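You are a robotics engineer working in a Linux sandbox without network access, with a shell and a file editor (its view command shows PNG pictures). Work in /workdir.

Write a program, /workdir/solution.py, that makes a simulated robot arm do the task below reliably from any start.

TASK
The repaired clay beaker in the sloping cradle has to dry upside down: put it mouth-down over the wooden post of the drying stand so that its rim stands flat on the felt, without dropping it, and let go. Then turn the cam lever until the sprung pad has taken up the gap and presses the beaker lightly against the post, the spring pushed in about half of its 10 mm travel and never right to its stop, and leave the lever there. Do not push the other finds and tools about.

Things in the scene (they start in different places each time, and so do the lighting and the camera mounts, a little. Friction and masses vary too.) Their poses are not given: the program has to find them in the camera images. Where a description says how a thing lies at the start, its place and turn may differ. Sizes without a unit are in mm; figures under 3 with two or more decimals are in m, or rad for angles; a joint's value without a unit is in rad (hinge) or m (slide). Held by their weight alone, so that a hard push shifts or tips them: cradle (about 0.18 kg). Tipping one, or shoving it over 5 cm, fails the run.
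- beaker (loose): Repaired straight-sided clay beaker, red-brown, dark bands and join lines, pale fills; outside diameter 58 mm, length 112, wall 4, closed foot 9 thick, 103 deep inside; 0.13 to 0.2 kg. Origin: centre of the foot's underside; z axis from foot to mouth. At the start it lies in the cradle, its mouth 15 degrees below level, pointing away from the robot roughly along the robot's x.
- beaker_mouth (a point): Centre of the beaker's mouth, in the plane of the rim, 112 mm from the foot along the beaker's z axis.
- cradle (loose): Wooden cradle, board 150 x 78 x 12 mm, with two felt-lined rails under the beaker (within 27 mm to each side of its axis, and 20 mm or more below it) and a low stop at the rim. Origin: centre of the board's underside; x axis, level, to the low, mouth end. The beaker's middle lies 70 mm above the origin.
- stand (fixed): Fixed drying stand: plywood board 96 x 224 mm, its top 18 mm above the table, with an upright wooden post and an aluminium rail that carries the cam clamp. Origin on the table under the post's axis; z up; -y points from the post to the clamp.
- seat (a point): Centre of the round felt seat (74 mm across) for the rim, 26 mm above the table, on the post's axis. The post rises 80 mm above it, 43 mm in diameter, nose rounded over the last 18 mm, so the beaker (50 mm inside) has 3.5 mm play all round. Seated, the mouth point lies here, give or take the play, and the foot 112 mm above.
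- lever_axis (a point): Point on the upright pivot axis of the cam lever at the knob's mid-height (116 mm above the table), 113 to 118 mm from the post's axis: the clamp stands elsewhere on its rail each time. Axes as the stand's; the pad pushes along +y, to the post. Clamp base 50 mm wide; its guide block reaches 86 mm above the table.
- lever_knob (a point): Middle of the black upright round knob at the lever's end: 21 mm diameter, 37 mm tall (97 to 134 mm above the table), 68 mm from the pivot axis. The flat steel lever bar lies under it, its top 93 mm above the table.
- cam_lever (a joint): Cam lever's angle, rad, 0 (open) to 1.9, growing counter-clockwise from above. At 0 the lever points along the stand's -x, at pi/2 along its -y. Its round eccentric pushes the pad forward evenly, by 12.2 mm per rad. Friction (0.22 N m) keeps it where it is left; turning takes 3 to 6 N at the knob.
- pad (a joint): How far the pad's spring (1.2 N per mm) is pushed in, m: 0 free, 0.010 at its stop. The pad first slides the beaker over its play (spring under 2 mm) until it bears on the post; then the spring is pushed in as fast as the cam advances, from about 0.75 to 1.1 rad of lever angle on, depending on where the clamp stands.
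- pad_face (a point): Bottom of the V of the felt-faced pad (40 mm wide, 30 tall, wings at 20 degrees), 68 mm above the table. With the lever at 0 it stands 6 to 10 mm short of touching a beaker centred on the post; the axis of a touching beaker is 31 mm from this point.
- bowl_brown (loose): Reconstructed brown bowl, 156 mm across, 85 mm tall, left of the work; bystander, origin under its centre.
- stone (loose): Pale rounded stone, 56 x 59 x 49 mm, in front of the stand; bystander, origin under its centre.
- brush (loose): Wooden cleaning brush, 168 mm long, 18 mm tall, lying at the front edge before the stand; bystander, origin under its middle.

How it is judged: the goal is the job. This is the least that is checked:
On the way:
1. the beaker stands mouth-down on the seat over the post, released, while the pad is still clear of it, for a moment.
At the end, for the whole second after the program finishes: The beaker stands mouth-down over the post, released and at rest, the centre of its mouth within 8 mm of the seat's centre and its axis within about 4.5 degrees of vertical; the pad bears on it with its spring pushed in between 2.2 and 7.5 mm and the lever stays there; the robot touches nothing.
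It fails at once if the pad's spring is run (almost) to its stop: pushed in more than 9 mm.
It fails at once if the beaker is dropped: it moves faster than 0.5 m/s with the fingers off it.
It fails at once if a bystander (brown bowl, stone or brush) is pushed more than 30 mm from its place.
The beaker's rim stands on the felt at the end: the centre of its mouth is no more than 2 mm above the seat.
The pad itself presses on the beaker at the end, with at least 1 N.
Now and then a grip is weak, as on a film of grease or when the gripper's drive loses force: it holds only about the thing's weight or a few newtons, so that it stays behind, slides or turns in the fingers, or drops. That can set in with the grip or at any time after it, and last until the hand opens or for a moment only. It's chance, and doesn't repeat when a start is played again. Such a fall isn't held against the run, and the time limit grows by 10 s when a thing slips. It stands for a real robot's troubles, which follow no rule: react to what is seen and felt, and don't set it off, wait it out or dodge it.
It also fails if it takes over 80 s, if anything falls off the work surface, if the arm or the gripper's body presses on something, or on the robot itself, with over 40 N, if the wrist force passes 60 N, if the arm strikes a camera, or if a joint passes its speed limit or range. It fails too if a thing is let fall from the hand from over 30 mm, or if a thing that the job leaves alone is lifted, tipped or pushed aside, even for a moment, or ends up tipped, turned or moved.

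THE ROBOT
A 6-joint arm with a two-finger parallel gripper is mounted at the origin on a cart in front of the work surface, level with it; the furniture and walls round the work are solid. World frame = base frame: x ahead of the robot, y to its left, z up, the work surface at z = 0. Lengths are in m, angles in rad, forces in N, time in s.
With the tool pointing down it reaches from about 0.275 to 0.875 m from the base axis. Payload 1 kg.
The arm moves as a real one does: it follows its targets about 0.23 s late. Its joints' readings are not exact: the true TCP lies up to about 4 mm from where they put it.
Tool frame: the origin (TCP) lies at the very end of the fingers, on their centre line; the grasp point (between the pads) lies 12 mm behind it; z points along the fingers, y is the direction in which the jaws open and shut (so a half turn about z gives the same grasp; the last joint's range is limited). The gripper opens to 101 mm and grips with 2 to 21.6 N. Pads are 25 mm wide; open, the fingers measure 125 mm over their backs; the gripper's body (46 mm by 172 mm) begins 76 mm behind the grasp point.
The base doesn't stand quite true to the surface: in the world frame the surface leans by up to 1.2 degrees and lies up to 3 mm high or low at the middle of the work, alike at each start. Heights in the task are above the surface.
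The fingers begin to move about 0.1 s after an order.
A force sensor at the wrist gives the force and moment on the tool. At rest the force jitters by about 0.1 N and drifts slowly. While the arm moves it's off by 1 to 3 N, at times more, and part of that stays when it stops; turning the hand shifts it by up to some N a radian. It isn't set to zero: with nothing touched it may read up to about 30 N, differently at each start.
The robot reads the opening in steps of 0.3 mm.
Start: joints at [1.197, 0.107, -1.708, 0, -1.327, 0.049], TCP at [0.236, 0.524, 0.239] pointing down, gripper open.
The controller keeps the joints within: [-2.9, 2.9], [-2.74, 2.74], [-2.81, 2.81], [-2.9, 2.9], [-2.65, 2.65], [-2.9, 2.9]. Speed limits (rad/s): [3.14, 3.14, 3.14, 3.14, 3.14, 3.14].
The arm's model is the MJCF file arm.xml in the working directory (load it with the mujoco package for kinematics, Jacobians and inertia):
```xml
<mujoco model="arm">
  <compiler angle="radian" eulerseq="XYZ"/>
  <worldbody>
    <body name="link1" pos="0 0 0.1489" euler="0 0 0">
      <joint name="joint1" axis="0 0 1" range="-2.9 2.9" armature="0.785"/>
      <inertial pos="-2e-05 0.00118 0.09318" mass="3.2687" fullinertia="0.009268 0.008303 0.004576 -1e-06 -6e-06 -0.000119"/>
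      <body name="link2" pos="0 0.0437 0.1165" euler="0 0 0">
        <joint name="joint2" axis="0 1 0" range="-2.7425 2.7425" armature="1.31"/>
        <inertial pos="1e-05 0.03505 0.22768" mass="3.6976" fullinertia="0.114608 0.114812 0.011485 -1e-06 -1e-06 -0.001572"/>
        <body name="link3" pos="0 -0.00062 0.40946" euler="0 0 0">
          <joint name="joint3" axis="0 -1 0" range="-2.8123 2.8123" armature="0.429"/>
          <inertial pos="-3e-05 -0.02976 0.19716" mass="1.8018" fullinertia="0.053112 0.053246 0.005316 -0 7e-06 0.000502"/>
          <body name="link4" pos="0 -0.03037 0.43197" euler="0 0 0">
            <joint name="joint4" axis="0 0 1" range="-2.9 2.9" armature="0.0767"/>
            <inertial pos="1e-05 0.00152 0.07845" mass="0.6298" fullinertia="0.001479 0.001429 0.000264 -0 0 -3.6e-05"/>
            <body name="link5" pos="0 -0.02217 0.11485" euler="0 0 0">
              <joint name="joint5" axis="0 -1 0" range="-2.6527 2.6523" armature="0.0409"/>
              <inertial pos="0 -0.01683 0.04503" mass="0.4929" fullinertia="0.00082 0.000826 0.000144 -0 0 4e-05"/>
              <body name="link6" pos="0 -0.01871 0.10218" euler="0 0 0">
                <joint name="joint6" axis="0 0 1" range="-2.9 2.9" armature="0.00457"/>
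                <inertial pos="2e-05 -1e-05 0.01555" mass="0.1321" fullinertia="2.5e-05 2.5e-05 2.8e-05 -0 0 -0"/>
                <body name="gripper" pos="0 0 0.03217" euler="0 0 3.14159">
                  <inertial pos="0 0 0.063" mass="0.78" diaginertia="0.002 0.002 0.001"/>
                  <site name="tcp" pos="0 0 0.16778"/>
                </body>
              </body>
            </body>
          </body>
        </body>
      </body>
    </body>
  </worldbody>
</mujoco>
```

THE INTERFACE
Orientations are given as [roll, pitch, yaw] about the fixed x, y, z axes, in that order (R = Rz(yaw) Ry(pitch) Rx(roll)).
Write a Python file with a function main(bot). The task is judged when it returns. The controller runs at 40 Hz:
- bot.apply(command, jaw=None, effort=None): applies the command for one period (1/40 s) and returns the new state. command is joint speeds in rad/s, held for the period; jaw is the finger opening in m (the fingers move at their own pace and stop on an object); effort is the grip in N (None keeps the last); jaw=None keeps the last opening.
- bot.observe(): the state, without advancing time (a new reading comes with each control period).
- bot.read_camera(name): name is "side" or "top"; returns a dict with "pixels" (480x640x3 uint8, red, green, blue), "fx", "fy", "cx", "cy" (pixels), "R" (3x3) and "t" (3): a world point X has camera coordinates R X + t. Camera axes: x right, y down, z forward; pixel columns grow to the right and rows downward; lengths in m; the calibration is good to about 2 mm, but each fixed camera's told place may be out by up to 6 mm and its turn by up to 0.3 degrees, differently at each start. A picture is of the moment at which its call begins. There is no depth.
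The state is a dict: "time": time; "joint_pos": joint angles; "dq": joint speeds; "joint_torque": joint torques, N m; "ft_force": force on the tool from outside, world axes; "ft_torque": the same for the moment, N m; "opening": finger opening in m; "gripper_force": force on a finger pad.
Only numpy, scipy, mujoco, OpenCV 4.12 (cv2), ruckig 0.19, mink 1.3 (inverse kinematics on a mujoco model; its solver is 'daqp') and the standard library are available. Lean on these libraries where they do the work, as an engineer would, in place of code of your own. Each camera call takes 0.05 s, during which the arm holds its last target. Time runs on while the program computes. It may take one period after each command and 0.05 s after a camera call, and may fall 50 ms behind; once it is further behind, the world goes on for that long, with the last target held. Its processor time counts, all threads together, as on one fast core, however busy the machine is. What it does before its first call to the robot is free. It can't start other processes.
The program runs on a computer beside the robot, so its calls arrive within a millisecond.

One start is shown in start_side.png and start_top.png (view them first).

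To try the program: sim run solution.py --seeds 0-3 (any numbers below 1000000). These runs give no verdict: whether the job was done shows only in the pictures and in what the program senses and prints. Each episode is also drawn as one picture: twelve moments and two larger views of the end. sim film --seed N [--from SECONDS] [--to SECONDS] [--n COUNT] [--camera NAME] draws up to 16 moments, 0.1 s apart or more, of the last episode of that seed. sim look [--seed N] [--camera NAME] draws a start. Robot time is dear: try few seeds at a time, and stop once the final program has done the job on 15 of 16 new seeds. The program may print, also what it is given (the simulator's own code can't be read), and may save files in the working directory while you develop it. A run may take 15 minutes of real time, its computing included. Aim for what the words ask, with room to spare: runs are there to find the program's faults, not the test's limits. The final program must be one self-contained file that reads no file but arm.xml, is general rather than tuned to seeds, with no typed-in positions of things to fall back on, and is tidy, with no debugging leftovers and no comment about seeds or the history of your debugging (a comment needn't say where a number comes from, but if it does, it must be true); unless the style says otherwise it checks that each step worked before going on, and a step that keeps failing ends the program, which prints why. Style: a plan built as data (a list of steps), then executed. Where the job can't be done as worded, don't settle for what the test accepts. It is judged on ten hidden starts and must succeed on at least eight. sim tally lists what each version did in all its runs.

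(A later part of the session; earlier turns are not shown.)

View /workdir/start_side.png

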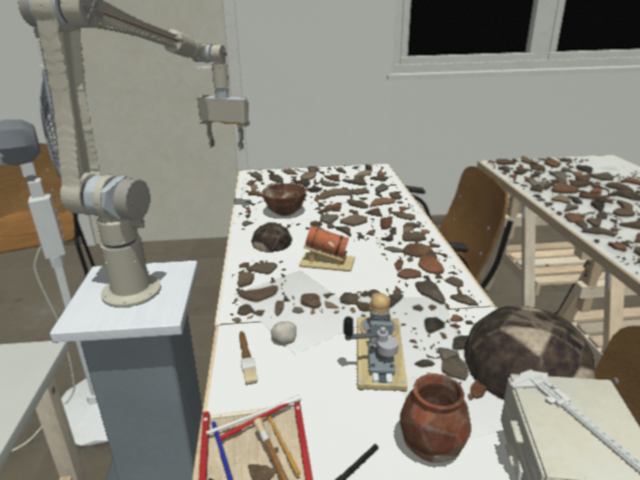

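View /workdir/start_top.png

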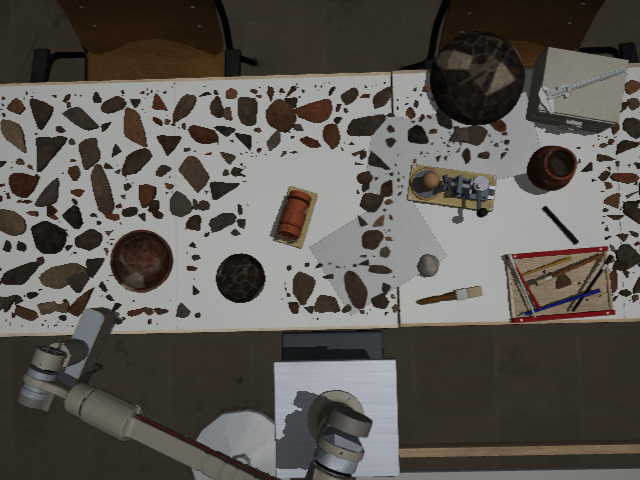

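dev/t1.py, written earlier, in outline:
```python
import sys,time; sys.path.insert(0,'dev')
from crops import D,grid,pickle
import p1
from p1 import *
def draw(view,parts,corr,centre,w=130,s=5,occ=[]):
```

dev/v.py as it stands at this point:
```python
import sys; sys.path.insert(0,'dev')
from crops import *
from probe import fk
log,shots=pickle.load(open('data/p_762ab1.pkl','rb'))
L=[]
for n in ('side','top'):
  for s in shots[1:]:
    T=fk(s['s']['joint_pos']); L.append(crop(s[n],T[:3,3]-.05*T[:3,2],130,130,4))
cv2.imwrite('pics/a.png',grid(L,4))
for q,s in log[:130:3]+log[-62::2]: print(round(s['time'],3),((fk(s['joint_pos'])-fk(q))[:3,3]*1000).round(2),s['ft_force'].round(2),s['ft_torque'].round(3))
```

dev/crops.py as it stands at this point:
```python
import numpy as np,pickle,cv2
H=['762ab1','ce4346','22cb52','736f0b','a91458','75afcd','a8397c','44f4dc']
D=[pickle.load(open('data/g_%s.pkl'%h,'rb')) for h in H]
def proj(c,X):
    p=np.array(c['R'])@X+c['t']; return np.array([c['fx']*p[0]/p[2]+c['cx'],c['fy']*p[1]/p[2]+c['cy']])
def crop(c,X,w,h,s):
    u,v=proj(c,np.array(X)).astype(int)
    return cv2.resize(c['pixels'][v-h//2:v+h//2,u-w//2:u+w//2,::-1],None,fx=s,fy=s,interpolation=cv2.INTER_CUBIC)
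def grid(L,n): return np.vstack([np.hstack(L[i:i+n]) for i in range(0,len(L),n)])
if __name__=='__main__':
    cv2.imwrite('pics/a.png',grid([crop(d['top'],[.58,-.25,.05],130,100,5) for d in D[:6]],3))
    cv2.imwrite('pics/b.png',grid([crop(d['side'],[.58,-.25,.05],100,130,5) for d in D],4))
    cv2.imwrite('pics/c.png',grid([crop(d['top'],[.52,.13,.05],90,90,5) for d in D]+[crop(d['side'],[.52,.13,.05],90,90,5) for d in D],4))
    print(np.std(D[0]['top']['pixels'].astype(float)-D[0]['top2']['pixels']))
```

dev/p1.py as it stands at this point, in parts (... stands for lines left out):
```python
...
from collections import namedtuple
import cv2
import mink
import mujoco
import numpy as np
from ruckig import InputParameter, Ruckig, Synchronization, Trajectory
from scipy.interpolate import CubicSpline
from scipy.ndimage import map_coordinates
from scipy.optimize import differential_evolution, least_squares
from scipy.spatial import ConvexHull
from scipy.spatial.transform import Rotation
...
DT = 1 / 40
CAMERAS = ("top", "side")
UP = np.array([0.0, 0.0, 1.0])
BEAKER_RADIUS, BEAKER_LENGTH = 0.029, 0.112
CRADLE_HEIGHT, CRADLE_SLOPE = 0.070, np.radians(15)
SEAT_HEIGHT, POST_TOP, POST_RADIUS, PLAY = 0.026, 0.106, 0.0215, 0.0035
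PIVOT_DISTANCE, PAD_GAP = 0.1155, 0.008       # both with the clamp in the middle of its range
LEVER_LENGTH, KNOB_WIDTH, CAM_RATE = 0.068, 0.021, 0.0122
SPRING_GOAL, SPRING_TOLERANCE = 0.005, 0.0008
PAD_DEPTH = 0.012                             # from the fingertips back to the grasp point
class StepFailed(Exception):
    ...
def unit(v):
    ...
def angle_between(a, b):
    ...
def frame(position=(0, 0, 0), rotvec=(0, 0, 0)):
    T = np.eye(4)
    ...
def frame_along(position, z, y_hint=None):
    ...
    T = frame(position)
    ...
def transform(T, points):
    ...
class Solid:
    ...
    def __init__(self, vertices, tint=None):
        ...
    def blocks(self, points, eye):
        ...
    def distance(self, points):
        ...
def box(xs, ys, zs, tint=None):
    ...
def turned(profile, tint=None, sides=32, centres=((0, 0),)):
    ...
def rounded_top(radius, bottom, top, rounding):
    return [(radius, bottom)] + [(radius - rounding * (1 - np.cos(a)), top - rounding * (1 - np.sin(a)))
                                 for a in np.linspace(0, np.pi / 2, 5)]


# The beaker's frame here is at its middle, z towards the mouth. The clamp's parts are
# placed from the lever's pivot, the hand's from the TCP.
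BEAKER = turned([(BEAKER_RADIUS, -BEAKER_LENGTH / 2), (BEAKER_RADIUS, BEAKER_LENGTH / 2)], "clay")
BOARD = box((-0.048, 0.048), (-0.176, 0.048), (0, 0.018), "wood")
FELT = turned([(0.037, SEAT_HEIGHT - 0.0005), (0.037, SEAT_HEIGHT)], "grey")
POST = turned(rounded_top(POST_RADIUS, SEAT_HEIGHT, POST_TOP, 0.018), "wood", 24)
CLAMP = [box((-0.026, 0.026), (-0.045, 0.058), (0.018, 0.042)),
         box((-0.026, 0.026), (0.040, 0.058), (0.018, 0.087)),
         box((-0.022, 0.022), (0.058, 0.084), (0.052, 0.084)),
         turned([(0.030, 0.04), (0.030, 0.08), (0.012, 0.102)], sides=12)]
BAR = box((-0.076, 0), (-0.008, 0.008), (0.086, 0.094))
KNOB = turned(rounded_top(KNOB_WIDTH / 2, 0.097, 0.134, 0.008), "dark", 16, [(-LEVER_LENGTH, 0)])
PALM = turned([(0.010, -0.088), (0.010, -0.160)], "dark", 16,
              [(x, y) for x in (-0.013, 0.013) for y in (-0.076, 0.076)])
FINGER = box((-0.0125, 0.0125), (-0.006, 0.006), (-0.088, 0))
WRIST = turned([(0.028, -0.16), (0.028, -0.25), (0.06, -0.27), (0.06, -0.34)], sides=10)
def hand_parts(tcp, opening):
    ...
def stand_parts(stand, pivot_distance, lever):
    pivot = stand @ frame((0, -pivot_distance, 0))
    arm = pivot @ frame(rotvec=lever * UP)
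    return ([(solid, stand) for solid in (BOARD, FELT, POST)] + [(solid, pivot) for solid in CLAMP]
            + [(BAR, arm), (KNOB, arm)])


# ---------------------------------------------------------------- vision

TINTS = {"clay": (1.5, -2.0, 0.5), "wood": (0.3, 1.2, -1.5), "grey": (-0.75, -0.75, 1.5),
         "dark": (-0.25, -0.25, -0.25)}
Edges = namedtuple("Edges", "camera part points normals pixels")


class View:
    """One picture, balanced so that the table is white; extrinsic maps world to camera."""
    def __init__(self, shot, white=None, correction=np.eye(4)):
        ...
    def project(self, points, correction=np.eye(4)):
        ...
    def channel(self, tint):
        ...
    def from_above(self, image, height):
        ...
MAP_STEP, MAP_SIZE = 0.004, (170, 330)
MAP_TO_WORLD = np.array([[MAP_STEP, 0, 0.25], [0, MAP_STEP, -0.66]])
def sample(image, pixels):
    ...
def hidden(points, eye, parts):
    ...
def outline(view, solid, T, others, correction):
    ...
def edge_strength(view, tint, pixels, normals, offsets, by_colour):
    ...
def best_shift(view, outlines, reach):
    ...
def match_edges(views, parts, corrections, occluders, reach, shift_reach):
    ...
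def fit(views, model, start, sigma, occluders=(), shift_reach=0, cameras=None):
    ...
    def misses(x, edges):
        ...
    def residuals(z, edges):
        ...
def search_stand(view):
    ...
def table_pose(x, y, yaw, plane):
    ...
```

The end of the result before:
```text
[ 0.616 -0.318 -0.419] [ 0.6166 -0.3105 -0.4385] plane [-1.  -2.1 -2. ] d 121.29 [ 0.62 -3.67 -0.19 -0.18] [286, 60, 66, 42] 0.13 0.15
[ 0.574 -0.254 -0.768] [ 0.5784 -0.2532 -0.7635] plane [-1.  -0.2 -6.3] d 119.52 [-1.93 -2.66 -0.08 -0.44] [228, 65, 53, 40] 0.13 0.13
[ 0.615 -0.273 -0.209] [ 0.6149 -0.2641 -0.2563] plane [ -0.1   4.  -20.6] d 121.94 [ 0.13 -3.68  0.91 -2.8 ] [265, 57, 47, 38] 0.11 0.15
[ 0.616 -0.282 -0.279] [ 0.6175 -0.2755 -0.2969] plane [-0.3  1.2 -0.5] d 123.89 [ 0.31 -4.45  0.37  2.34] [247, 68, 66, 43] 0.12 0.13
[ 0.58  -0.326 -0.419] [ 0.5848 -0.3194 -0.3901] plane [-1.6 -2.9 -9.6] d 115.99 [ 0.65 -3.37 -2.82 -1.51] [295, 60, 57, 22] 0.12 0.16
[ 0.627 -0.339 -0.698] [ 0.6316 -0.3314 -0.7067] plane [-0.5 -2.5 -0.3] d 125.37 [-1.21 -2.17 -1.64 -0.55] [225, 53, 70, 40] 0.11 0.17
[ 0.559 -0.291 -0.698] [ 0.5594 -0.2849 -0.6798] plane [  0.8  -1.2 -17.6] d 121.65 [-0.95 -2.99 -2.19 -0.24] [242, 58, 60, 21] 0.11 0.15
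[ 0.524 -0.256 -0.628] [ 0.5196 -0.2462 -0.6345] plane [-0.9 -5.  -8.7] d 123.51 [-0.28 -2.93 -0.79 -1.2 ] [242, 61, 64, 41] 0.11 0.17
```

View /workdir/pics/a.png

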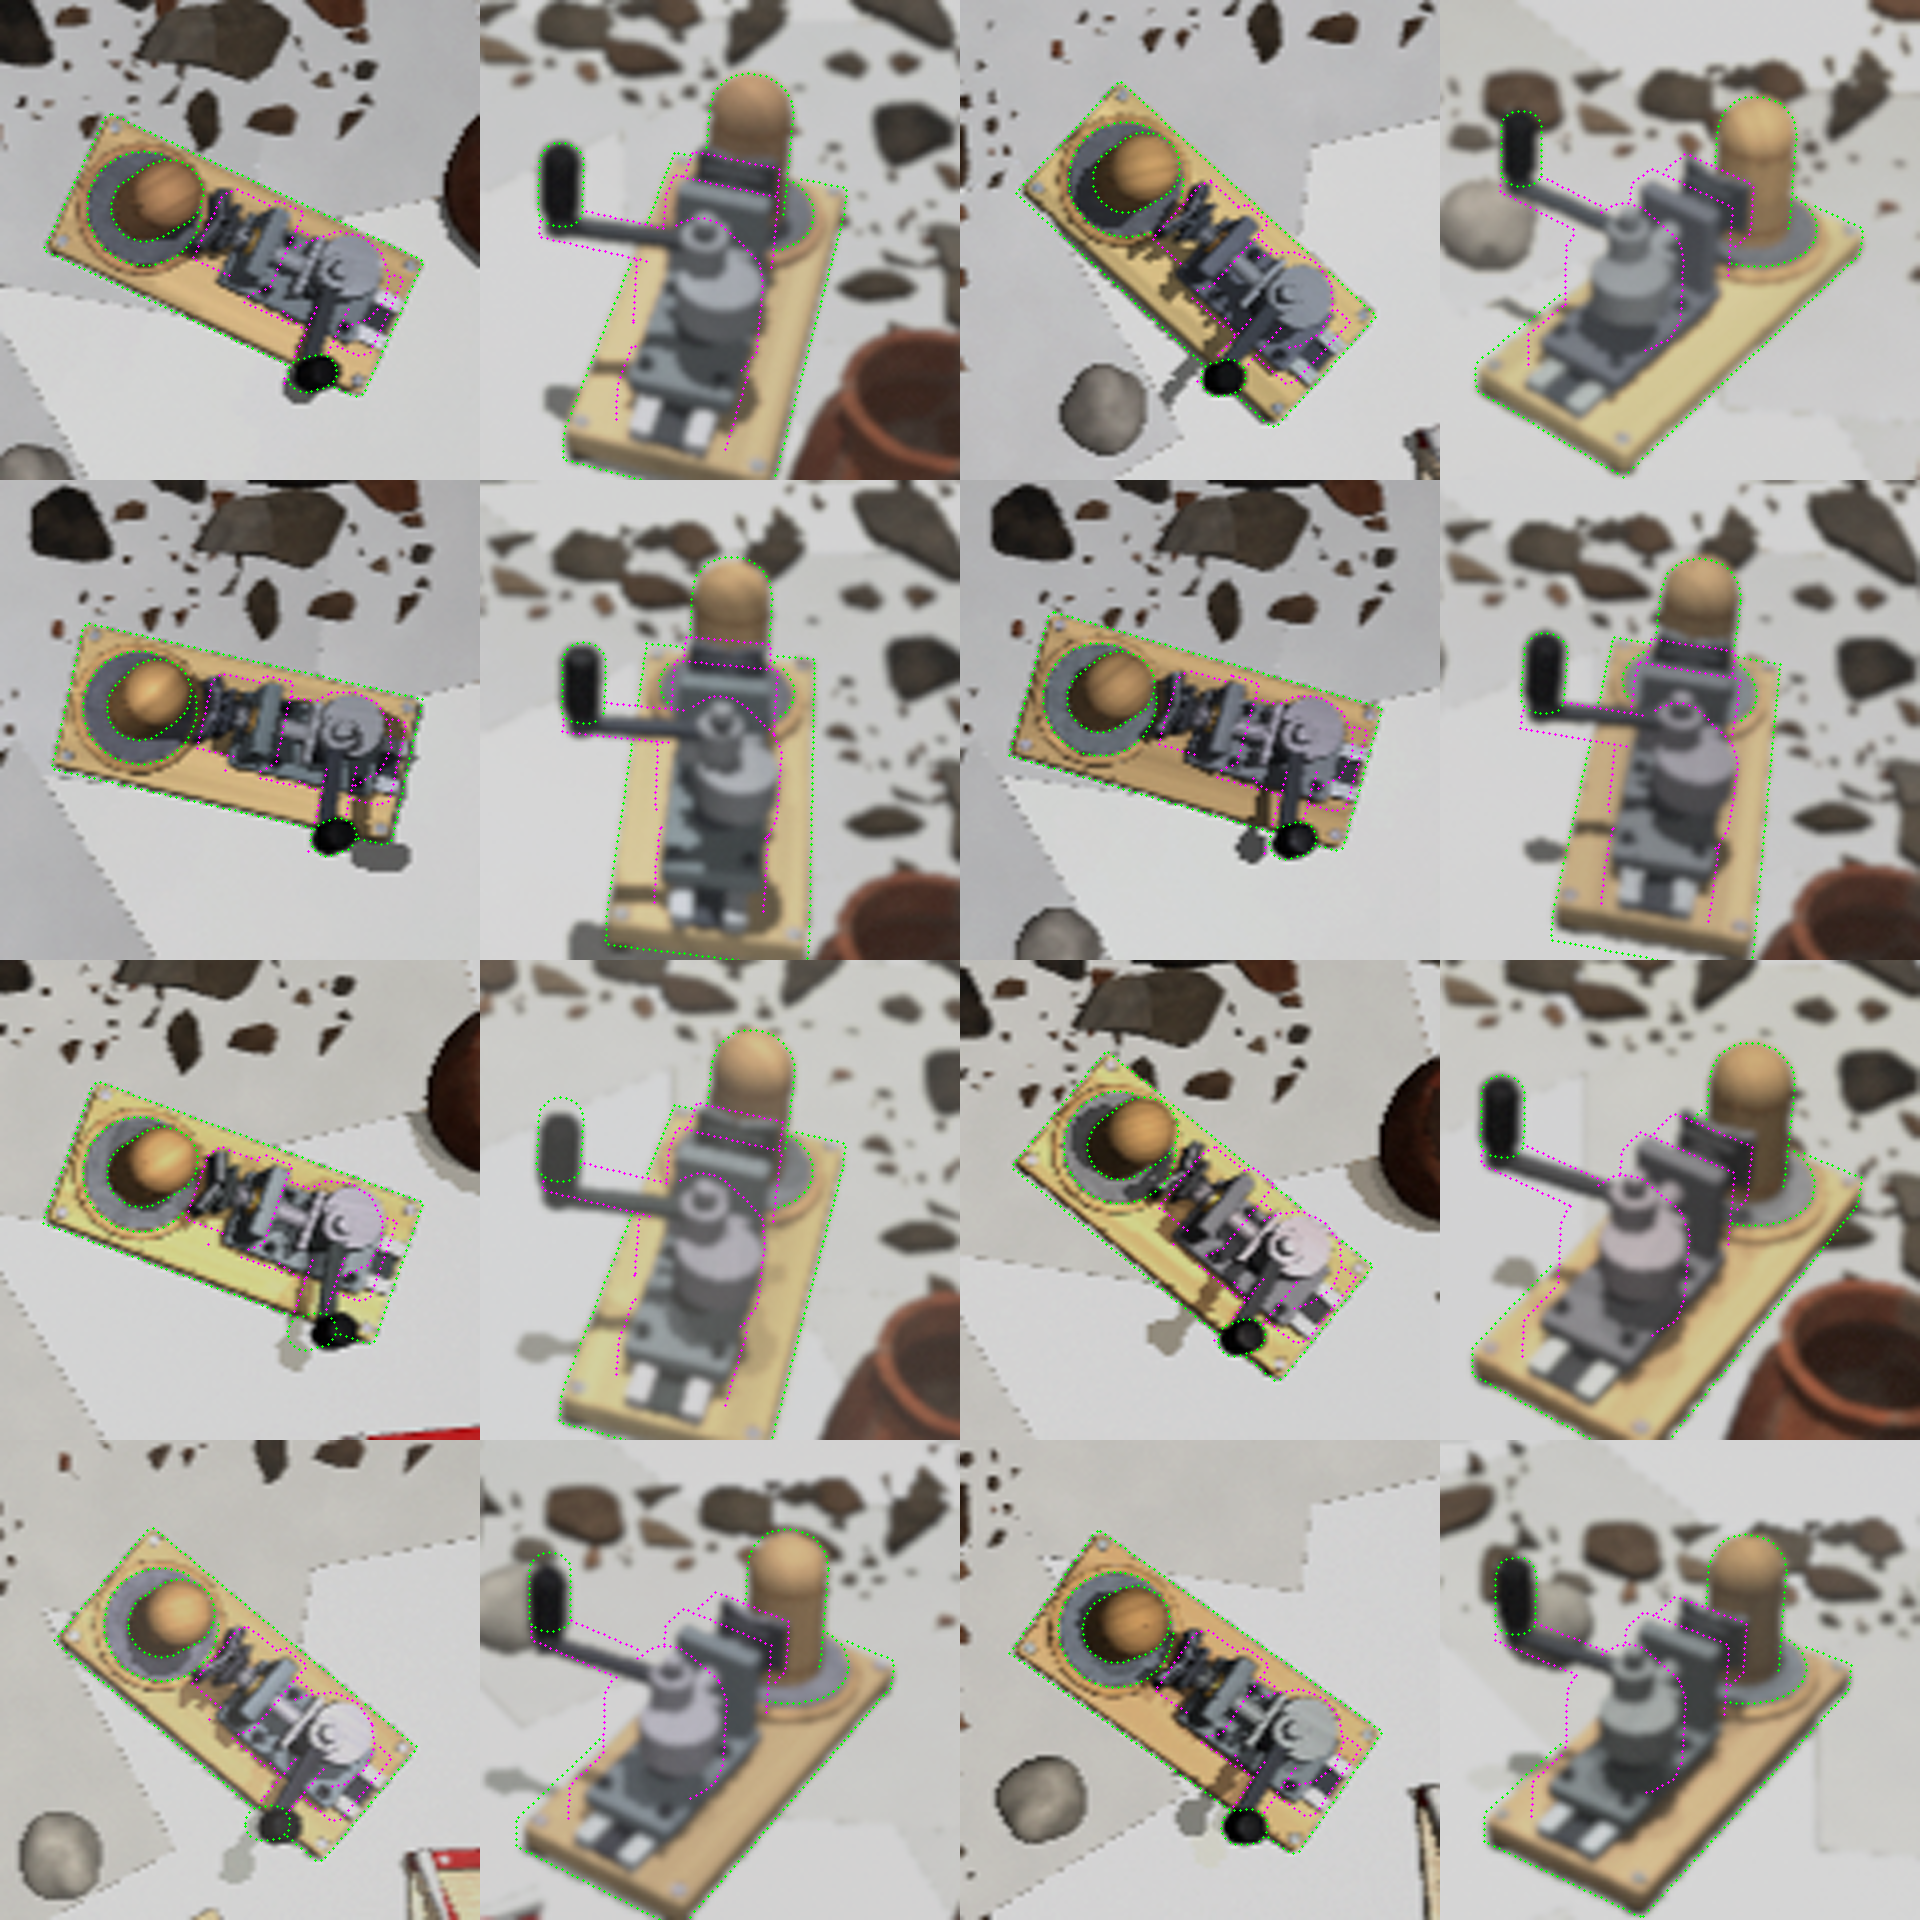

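```bash
cd /workdir; sed -i 's/(-0.176, 0.048)/(-0.179, 0.045)/' dev/p1.py; cat > dev/t2.py <<'E'
from t1 import *
L=[];S=[]
for d in D:
    views={n:View(d[n]) for n in CAMERAS}
    s=search_stand(views['top'])
    def model(x):
        st=table_pose(*x[:3],x[3:6]); P=stand_parts(st,x[6],x[19])
        return P
    cams=lambda x:{'top':frame(x[7:10],x[10:13]),'side':frame(x[13:16],x[16:19])}
    x,sup=fit(views,model,s+[0,0,0,PIVOT_DISTANCE]+[0]*12+[.1],[.01,.01,.05,.002,.012,.012,.0001]+([.0035]*3+[.003]*3)*2+[.1],shift_reach=10,cameras=cams)
    print(x[:3].round(4),'plane',(x[3:6]*1000).round(1),x[19].round(3),list(sup.values()))
    st=model(x)[0][1]
    X,Y=np.meshgrid(np.arange(.05,-.09,-.00025),np.arange(.04,-.16,-.00025),indexing='ij')
    P=transform(st,np.dstack([X,Y,X*0+.086]))
    im=cv2.remap(views['top'].image,np.float32(views['top'].project(P,cams(x)['top'])),None,cv2.INTER_CUBIC)
    im=np.clip(np.clip(im,0,9)[...,::-1]**.7*230,0,255).astype(np.uint8)
    for k in range(0,800,40): im[:10,k]=(0,0,255); im[196:204,k]=(0,0,255)
    for k in range(0,560,40): im[k,-10:]=(0,0,255)
    L.append(im)
    u,v=views['side'].project(transform(st,[0,-.09,.07]),cams(x)['side']).astype(int)
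    S.append(cv2.resize(np.clip(views['side'].image[v-35:v+35,u-42:u+28,::-1]*230,0,255).astype(np.uint8),None,fx=7,fy=7,interpolation=cv2.INTER_LANCZOS4))
cv2.imwrite('pics/a.png',grid(L,2));cv2.imwrite('pics/b.png',grid(S,4))
E
OMP_NUM_THREADS=1 python dev/t2.py
```

View /workdir/pics/a.png

View /workdir/pics/b.png

```text
[ 0.6165 -0.3122 -0.4372] plane [-0.9 -0.3 -6.1] 0.103 [285, 56, 59, 40]
[ 0.578  -0.2532 -0.7676] plane [-1.  -6.3  0.4] 0.08 [231, 48, 53, 41]
[ 0.6152 -0.2646 -0.2566] plane [ -0.2   1.2 -21.9] 0.096 [268, 53, 46, 36]
[ 0.6195 -0.2703 -0.2978] plane [ -1.7   0.  -13.9] 0.163 [279, 60, 68, 39]
[ 0.5848 -0.32   -0.3887] plane [ -1.6   0.9 -12.2] 0.194 [296, 59, 54, 49]
[ 0.6321 -0.3309 -0.7152] plane [-1.2 -1.3 -7.5] 0.181 [222, 46, 70, 39]
[ 0.5594 -0.2845 -0.6815] plane [  1.   -5.9 -14.4] 0.199 [245, 48, 53, 35]
[ 0.5201 -0.245  -0.6362] plane [ -1.2  -0.9 -10.6] 0.13 [242, 58, 62, 41]
```

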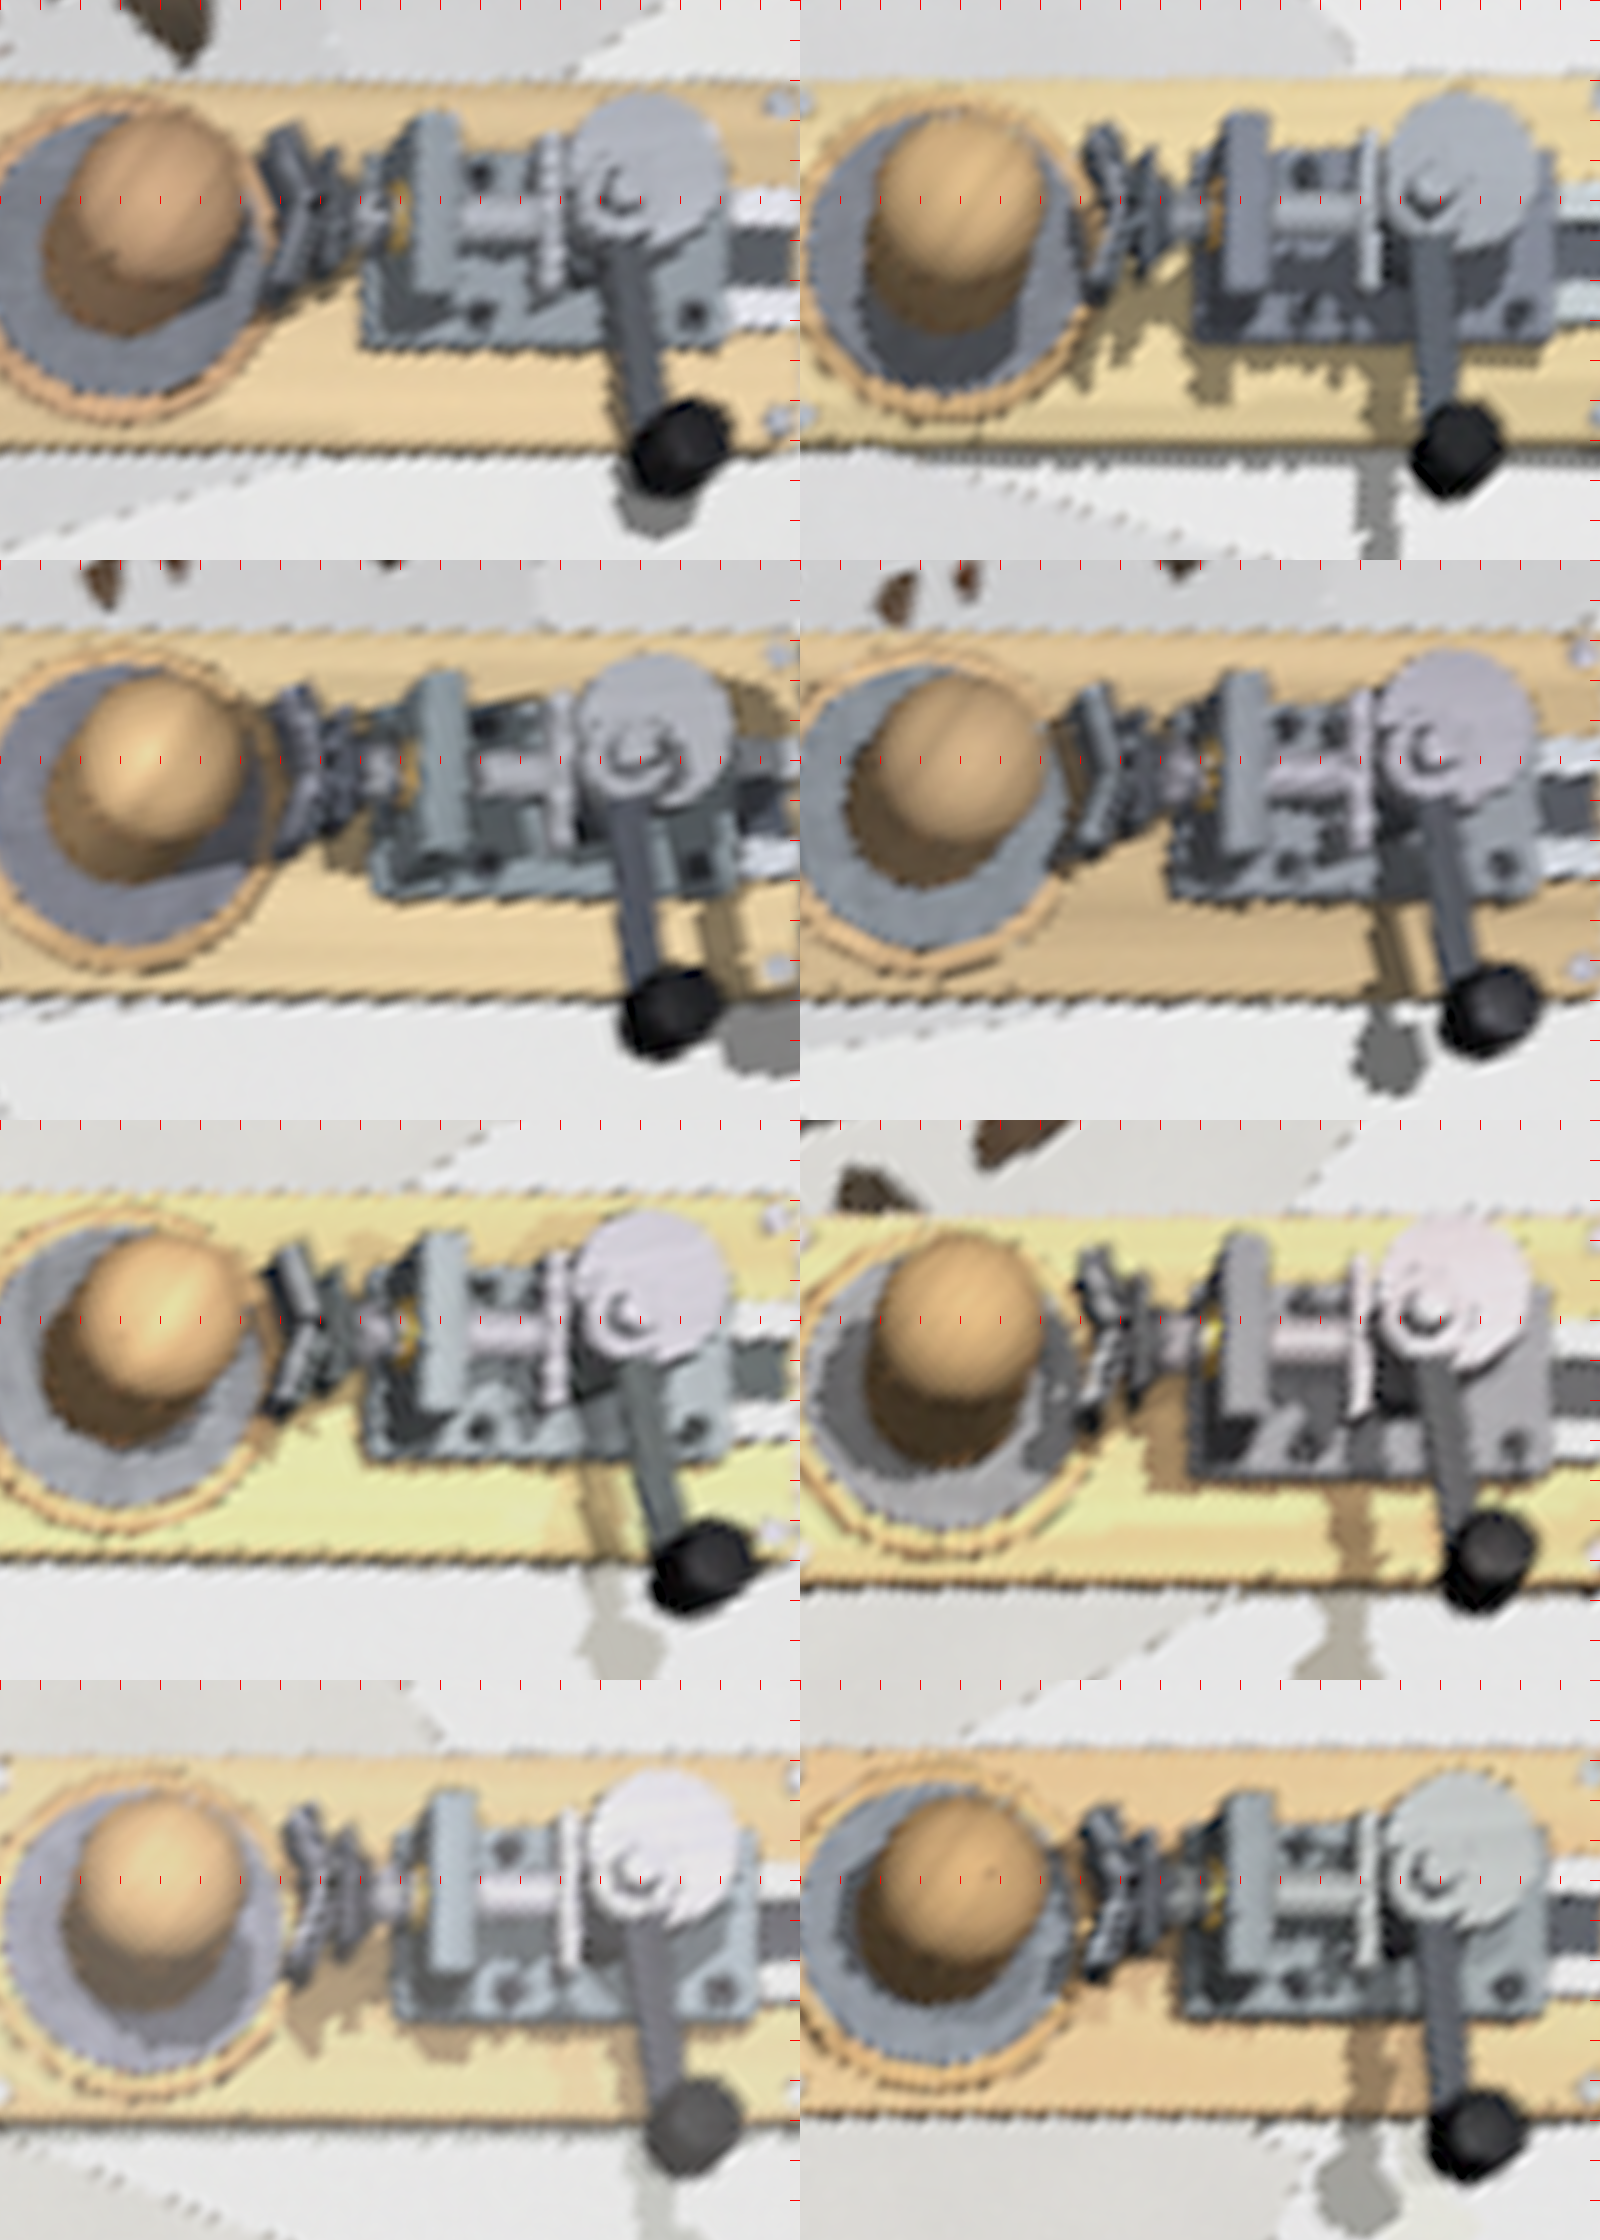

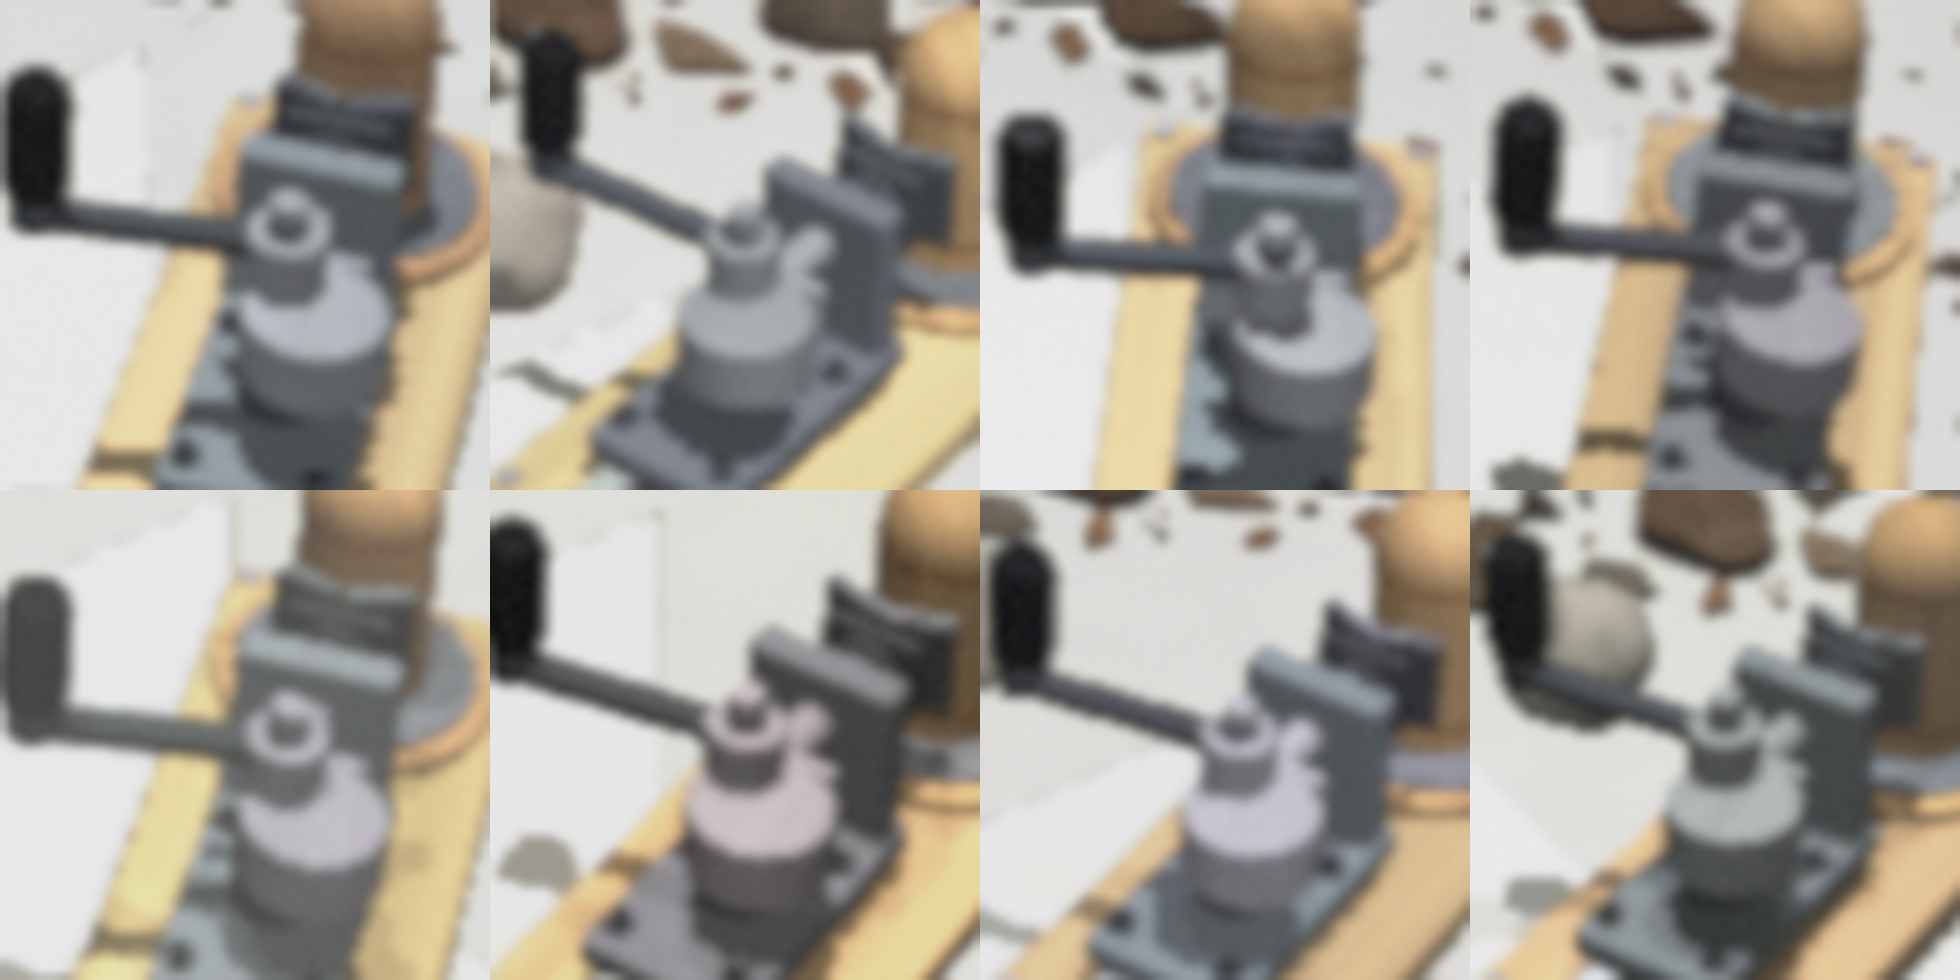

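```bash
cd /workdir; python - <<'E'
s=open('dev/p1.py').read()
a=s.index('CLAMP = ['); b=s.index('PALM =')
s=s[:a]+'''CLAMP = [box((-0.025, 0.025), (-0.042, 0.056), (0.018, 0.036)),              # base
         box((-0.0225, 0.0225), (0.040, 0.051), (0.036, 0.080)),             # guide block
         box((-0.021, 0.021), (0.060, 0.084), (0.052, 0.084)),               # pad
         box((-0.0225, 0.0225), (0.040, 0.051), (0.0858, 0.086), "steel"),   # guide block's top
         turned([(0.0105, 0.076), (0.0105, 0.090)], sides=12),               # hub
         turned([(0.0105, 0.0948), (0.0105, 0.095)], "steel", 16)]           # hub's top
CAM = turned([(0.019, 0.0758), (0.019, 0.076)], "steel", 24, [(0.006, -0.008)])
BAR = box((-LEVER_LENGTH, -0.012), (-0.005, 0.005), (0.087, 0.093), "dark")
KNOB = turned(rounded_top(KNOB_WIDTH / 2, 0.097, 0.134, 0.008), "dark", 16, [(-LEVER_LENGTH, 0)])
'''+s[b:]
s=s.replace('[(BAR, arm), (KNOB, arm)]','[(solid, arm) for solid in (CAM, BAR, KNOB)]').replace('"dark": (-0.25, -0.25, -0.25)}','"dark": (-0.25, -0.25, -0.25), "steel": (0.0, 0.0, 1.0)}')
open('dev/p1.py','w').write(s)
E
cat > dev/t3.py <<'E'
from t1 import *
np.set_printoptions(linewidth=200,suppress=True)
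def adj(P,i,t,sc):
    so,T=P[i]; c=so.vertices.mean(0); S=np.eye(4); S[:3,:3]=np.diag(1+np.array(sc)/np.ptp(so.vertices,axis=0))
    P[i]=(so,T@frame(c+t)@S@frame(-c))
L=[];A=[]
FREE=float(sys.argv[1])
names='bx by bw bl | fd | pw pz| gy gw gl | hz hd | cx cy cz cd | bz bw | kz kd kr'
for d in D:
    views={n:View(d[n]) for n in CAMERAS}
    s=search_stand(views['top'])
    def model(x):
        st=table_pose(*x[:3],x[3:6]); P=stand_parts(st,x[6],x[19]); e=x[20:]
        adj(P,0,[e[0],e[1],0],[e[2],e[3],0]); adj(P,1,[0,0,0],[e[4],e[4],0]); adj(P,2,[0,0,e[6]],[e[5],e[5],0])
        adj(P,6,[0,e[7],0],[e[8],e[9],0]); adj(P,8,[0,0,e[10]],[e[11],e[11],0]); adj(P,9,e[12:15],[e[15],e[15],0]); adj(P,10,[0,0,0],[0,e[17],e[16]]); adj(P,11,[e[20],0,e[18]],[e[19],e[19],0])
        return P
    cams=lambda x:{'top':frame(x[7:10],x[10:13]),'side':frame(x[13:16],x[16:19])}
    x,sup=fit(views,model,s+[0,0,0,PIVOT_DISTANCE]+[0]*12+[.12]+[0]*21,[.01,.01,.05,.002,.012,.012,.002]+([.0035]*3+[.003]*3)*2+[.1]+[FREE]*21,shift_reach=10,cameras=cams)
    print(x[:3].round(4),'plane',(x[3:6]*1000).round(1),(x[6]*1000).round(2),x[19].round(3),list(sup.values())); A.append(x[20:]*1000)
    for n in CAMERAS: L.append(draw(views[n],model(x),cams(x)[n],transform(model(x)[0][1],[0,-.06,.06]),w=100,s=5))
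cv2.imwrite('pics/a.png',grid(L,4))
print(names);print(np.round(A,1));print(np.median(A,0).round(1))
E
OMP_NUM_THREADS=1 python dev/t3.py .002
```

View /workdir/pics/a.png

```text
[ 0.6155 -0.3149 -0.4377] plane [ -0.2  -3.7 -11.5] 114.97 0.13 [295, 58, 66, 60, 23, 47, 46, 44]
[ 0.5779 -0.2534 -0.7605] plane [-1.2 -2.1 -8.8] 116.57 0.05 [231, 65, 56, 41, 23, 40, 39, 45]
[ 0.615  -0.2652 -0.257 ] plane [ -0.8   2.5 -13.1] 116.75 0.086 [248, 69, 50, 63, 25, 45, 50, 46]
[ 0.6183 -0.2727 -0.2983] plane [ -1.   -2.4 -20.5] 116.52 0.144 [280, 65, 68, 50, 24, 48, 50, 46]
[ 0.5842 -0.3208 -0.3895] plane [ -0.9  -2.5 -12.4] 116.44 0.179 [298, 60, 61, 61, 25, 46, 54, 51]
[ 0.6316 -0.332  -0.713 ] plane [-0.6 -1.3 -8.9] 116.04 0.168 [259, 56, 74, 46, 24, 44, 48, 46]
[ 0.5614 -0.2785 -0.6756] plane [ -0.1   1.2 -14.2] 117.65 0.159 [254, 62, 59, 49, 21, 44, 49, 45]
[ 0.5199 -0.2456 -0.6331] plane [ -0.6  -2.2 -11.8] 116.98 0.095 [257, 63, 65, 45, 22, 40, 42, 47]
bx by bw bl | fd | pw pz| gy gw gl | hz hd | cx cy cz cd | bz bw | kz kd kr
[[ 0.4 -0.6 -1.1 -0.9 -0.1 -0.9 -0.6 -0.8 -0.2  0.5 -0.2  1.3  2.7 -1.6  1.5  0.8 -1.2 -0.7  0.3 -1.7  0.1]
 [-1.   0.4 -2.1 -0.7  0.4  0.1  0.8 -1.   0.6  0.1 -0.1  1.   1.5 -1.5  0.5  1.1 -1.5 -0.5  0.4 -1.8 -0.8]
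 [ 0.2  1.4  0.  -4.4 -0.7 -1.6  0.3 -1.1 -0.6  0.3 -0.7  1.1  2.2 -2.   1.1  1.9 -1.  -0.2  0.6 -1.8 -0.4]
 [ 0.1  0.6 -0.8 -1.8 -0.4 -0.2 -0.  -1.4 -0.5  0.8 -0.7  1.5  2.8 -1.7  0.7  1.  -1.2 -0.3  0.1 -1.8 -0.4]
 [ 0.4 -0.1 -0.4 -2.1 -0.4 -0.6  0.8 -0.9  0.   0.4 -0.2  1.4  2.7 -2.   1.1  0.5 -1.1 -0.   0.6 -1.2 -0.1]
 [-0.1  0.6 -2.2 -1.   0.4 -0.1  0.9 -1.   0.3  0.5 -0.6  1.1  2.2 -1.4  0.1  0.9 -1.5 -0.2  0.9 -2.  -1.2]
 [-1.1  0.4 -1.7 -0.4  0.6  0.8  0.8 -1.2  0.3  0.2 -0.5  1.3  1.9 -1.9  0.6  0.7 -2.   0.2  0.5 -1.4 -0.9]
 [-0.2  0.2 -1.6 -1.  -0.2  0.3  0.3 -1.5  0.1  0.5 -0.9  1.   1.9 -2.2  0.7  0.9 -0.9  0.4 -0.  -1.4 -1.1]]
[-0.   0.4 -1.3 -1.  -0.1 -0.1  0.5 -1.1  0.1  0.4 -0.6  1.2  2.2 -1.8  0.7  0.9 -1.2 -0.2  0.5 -1.7 -0.6]
```

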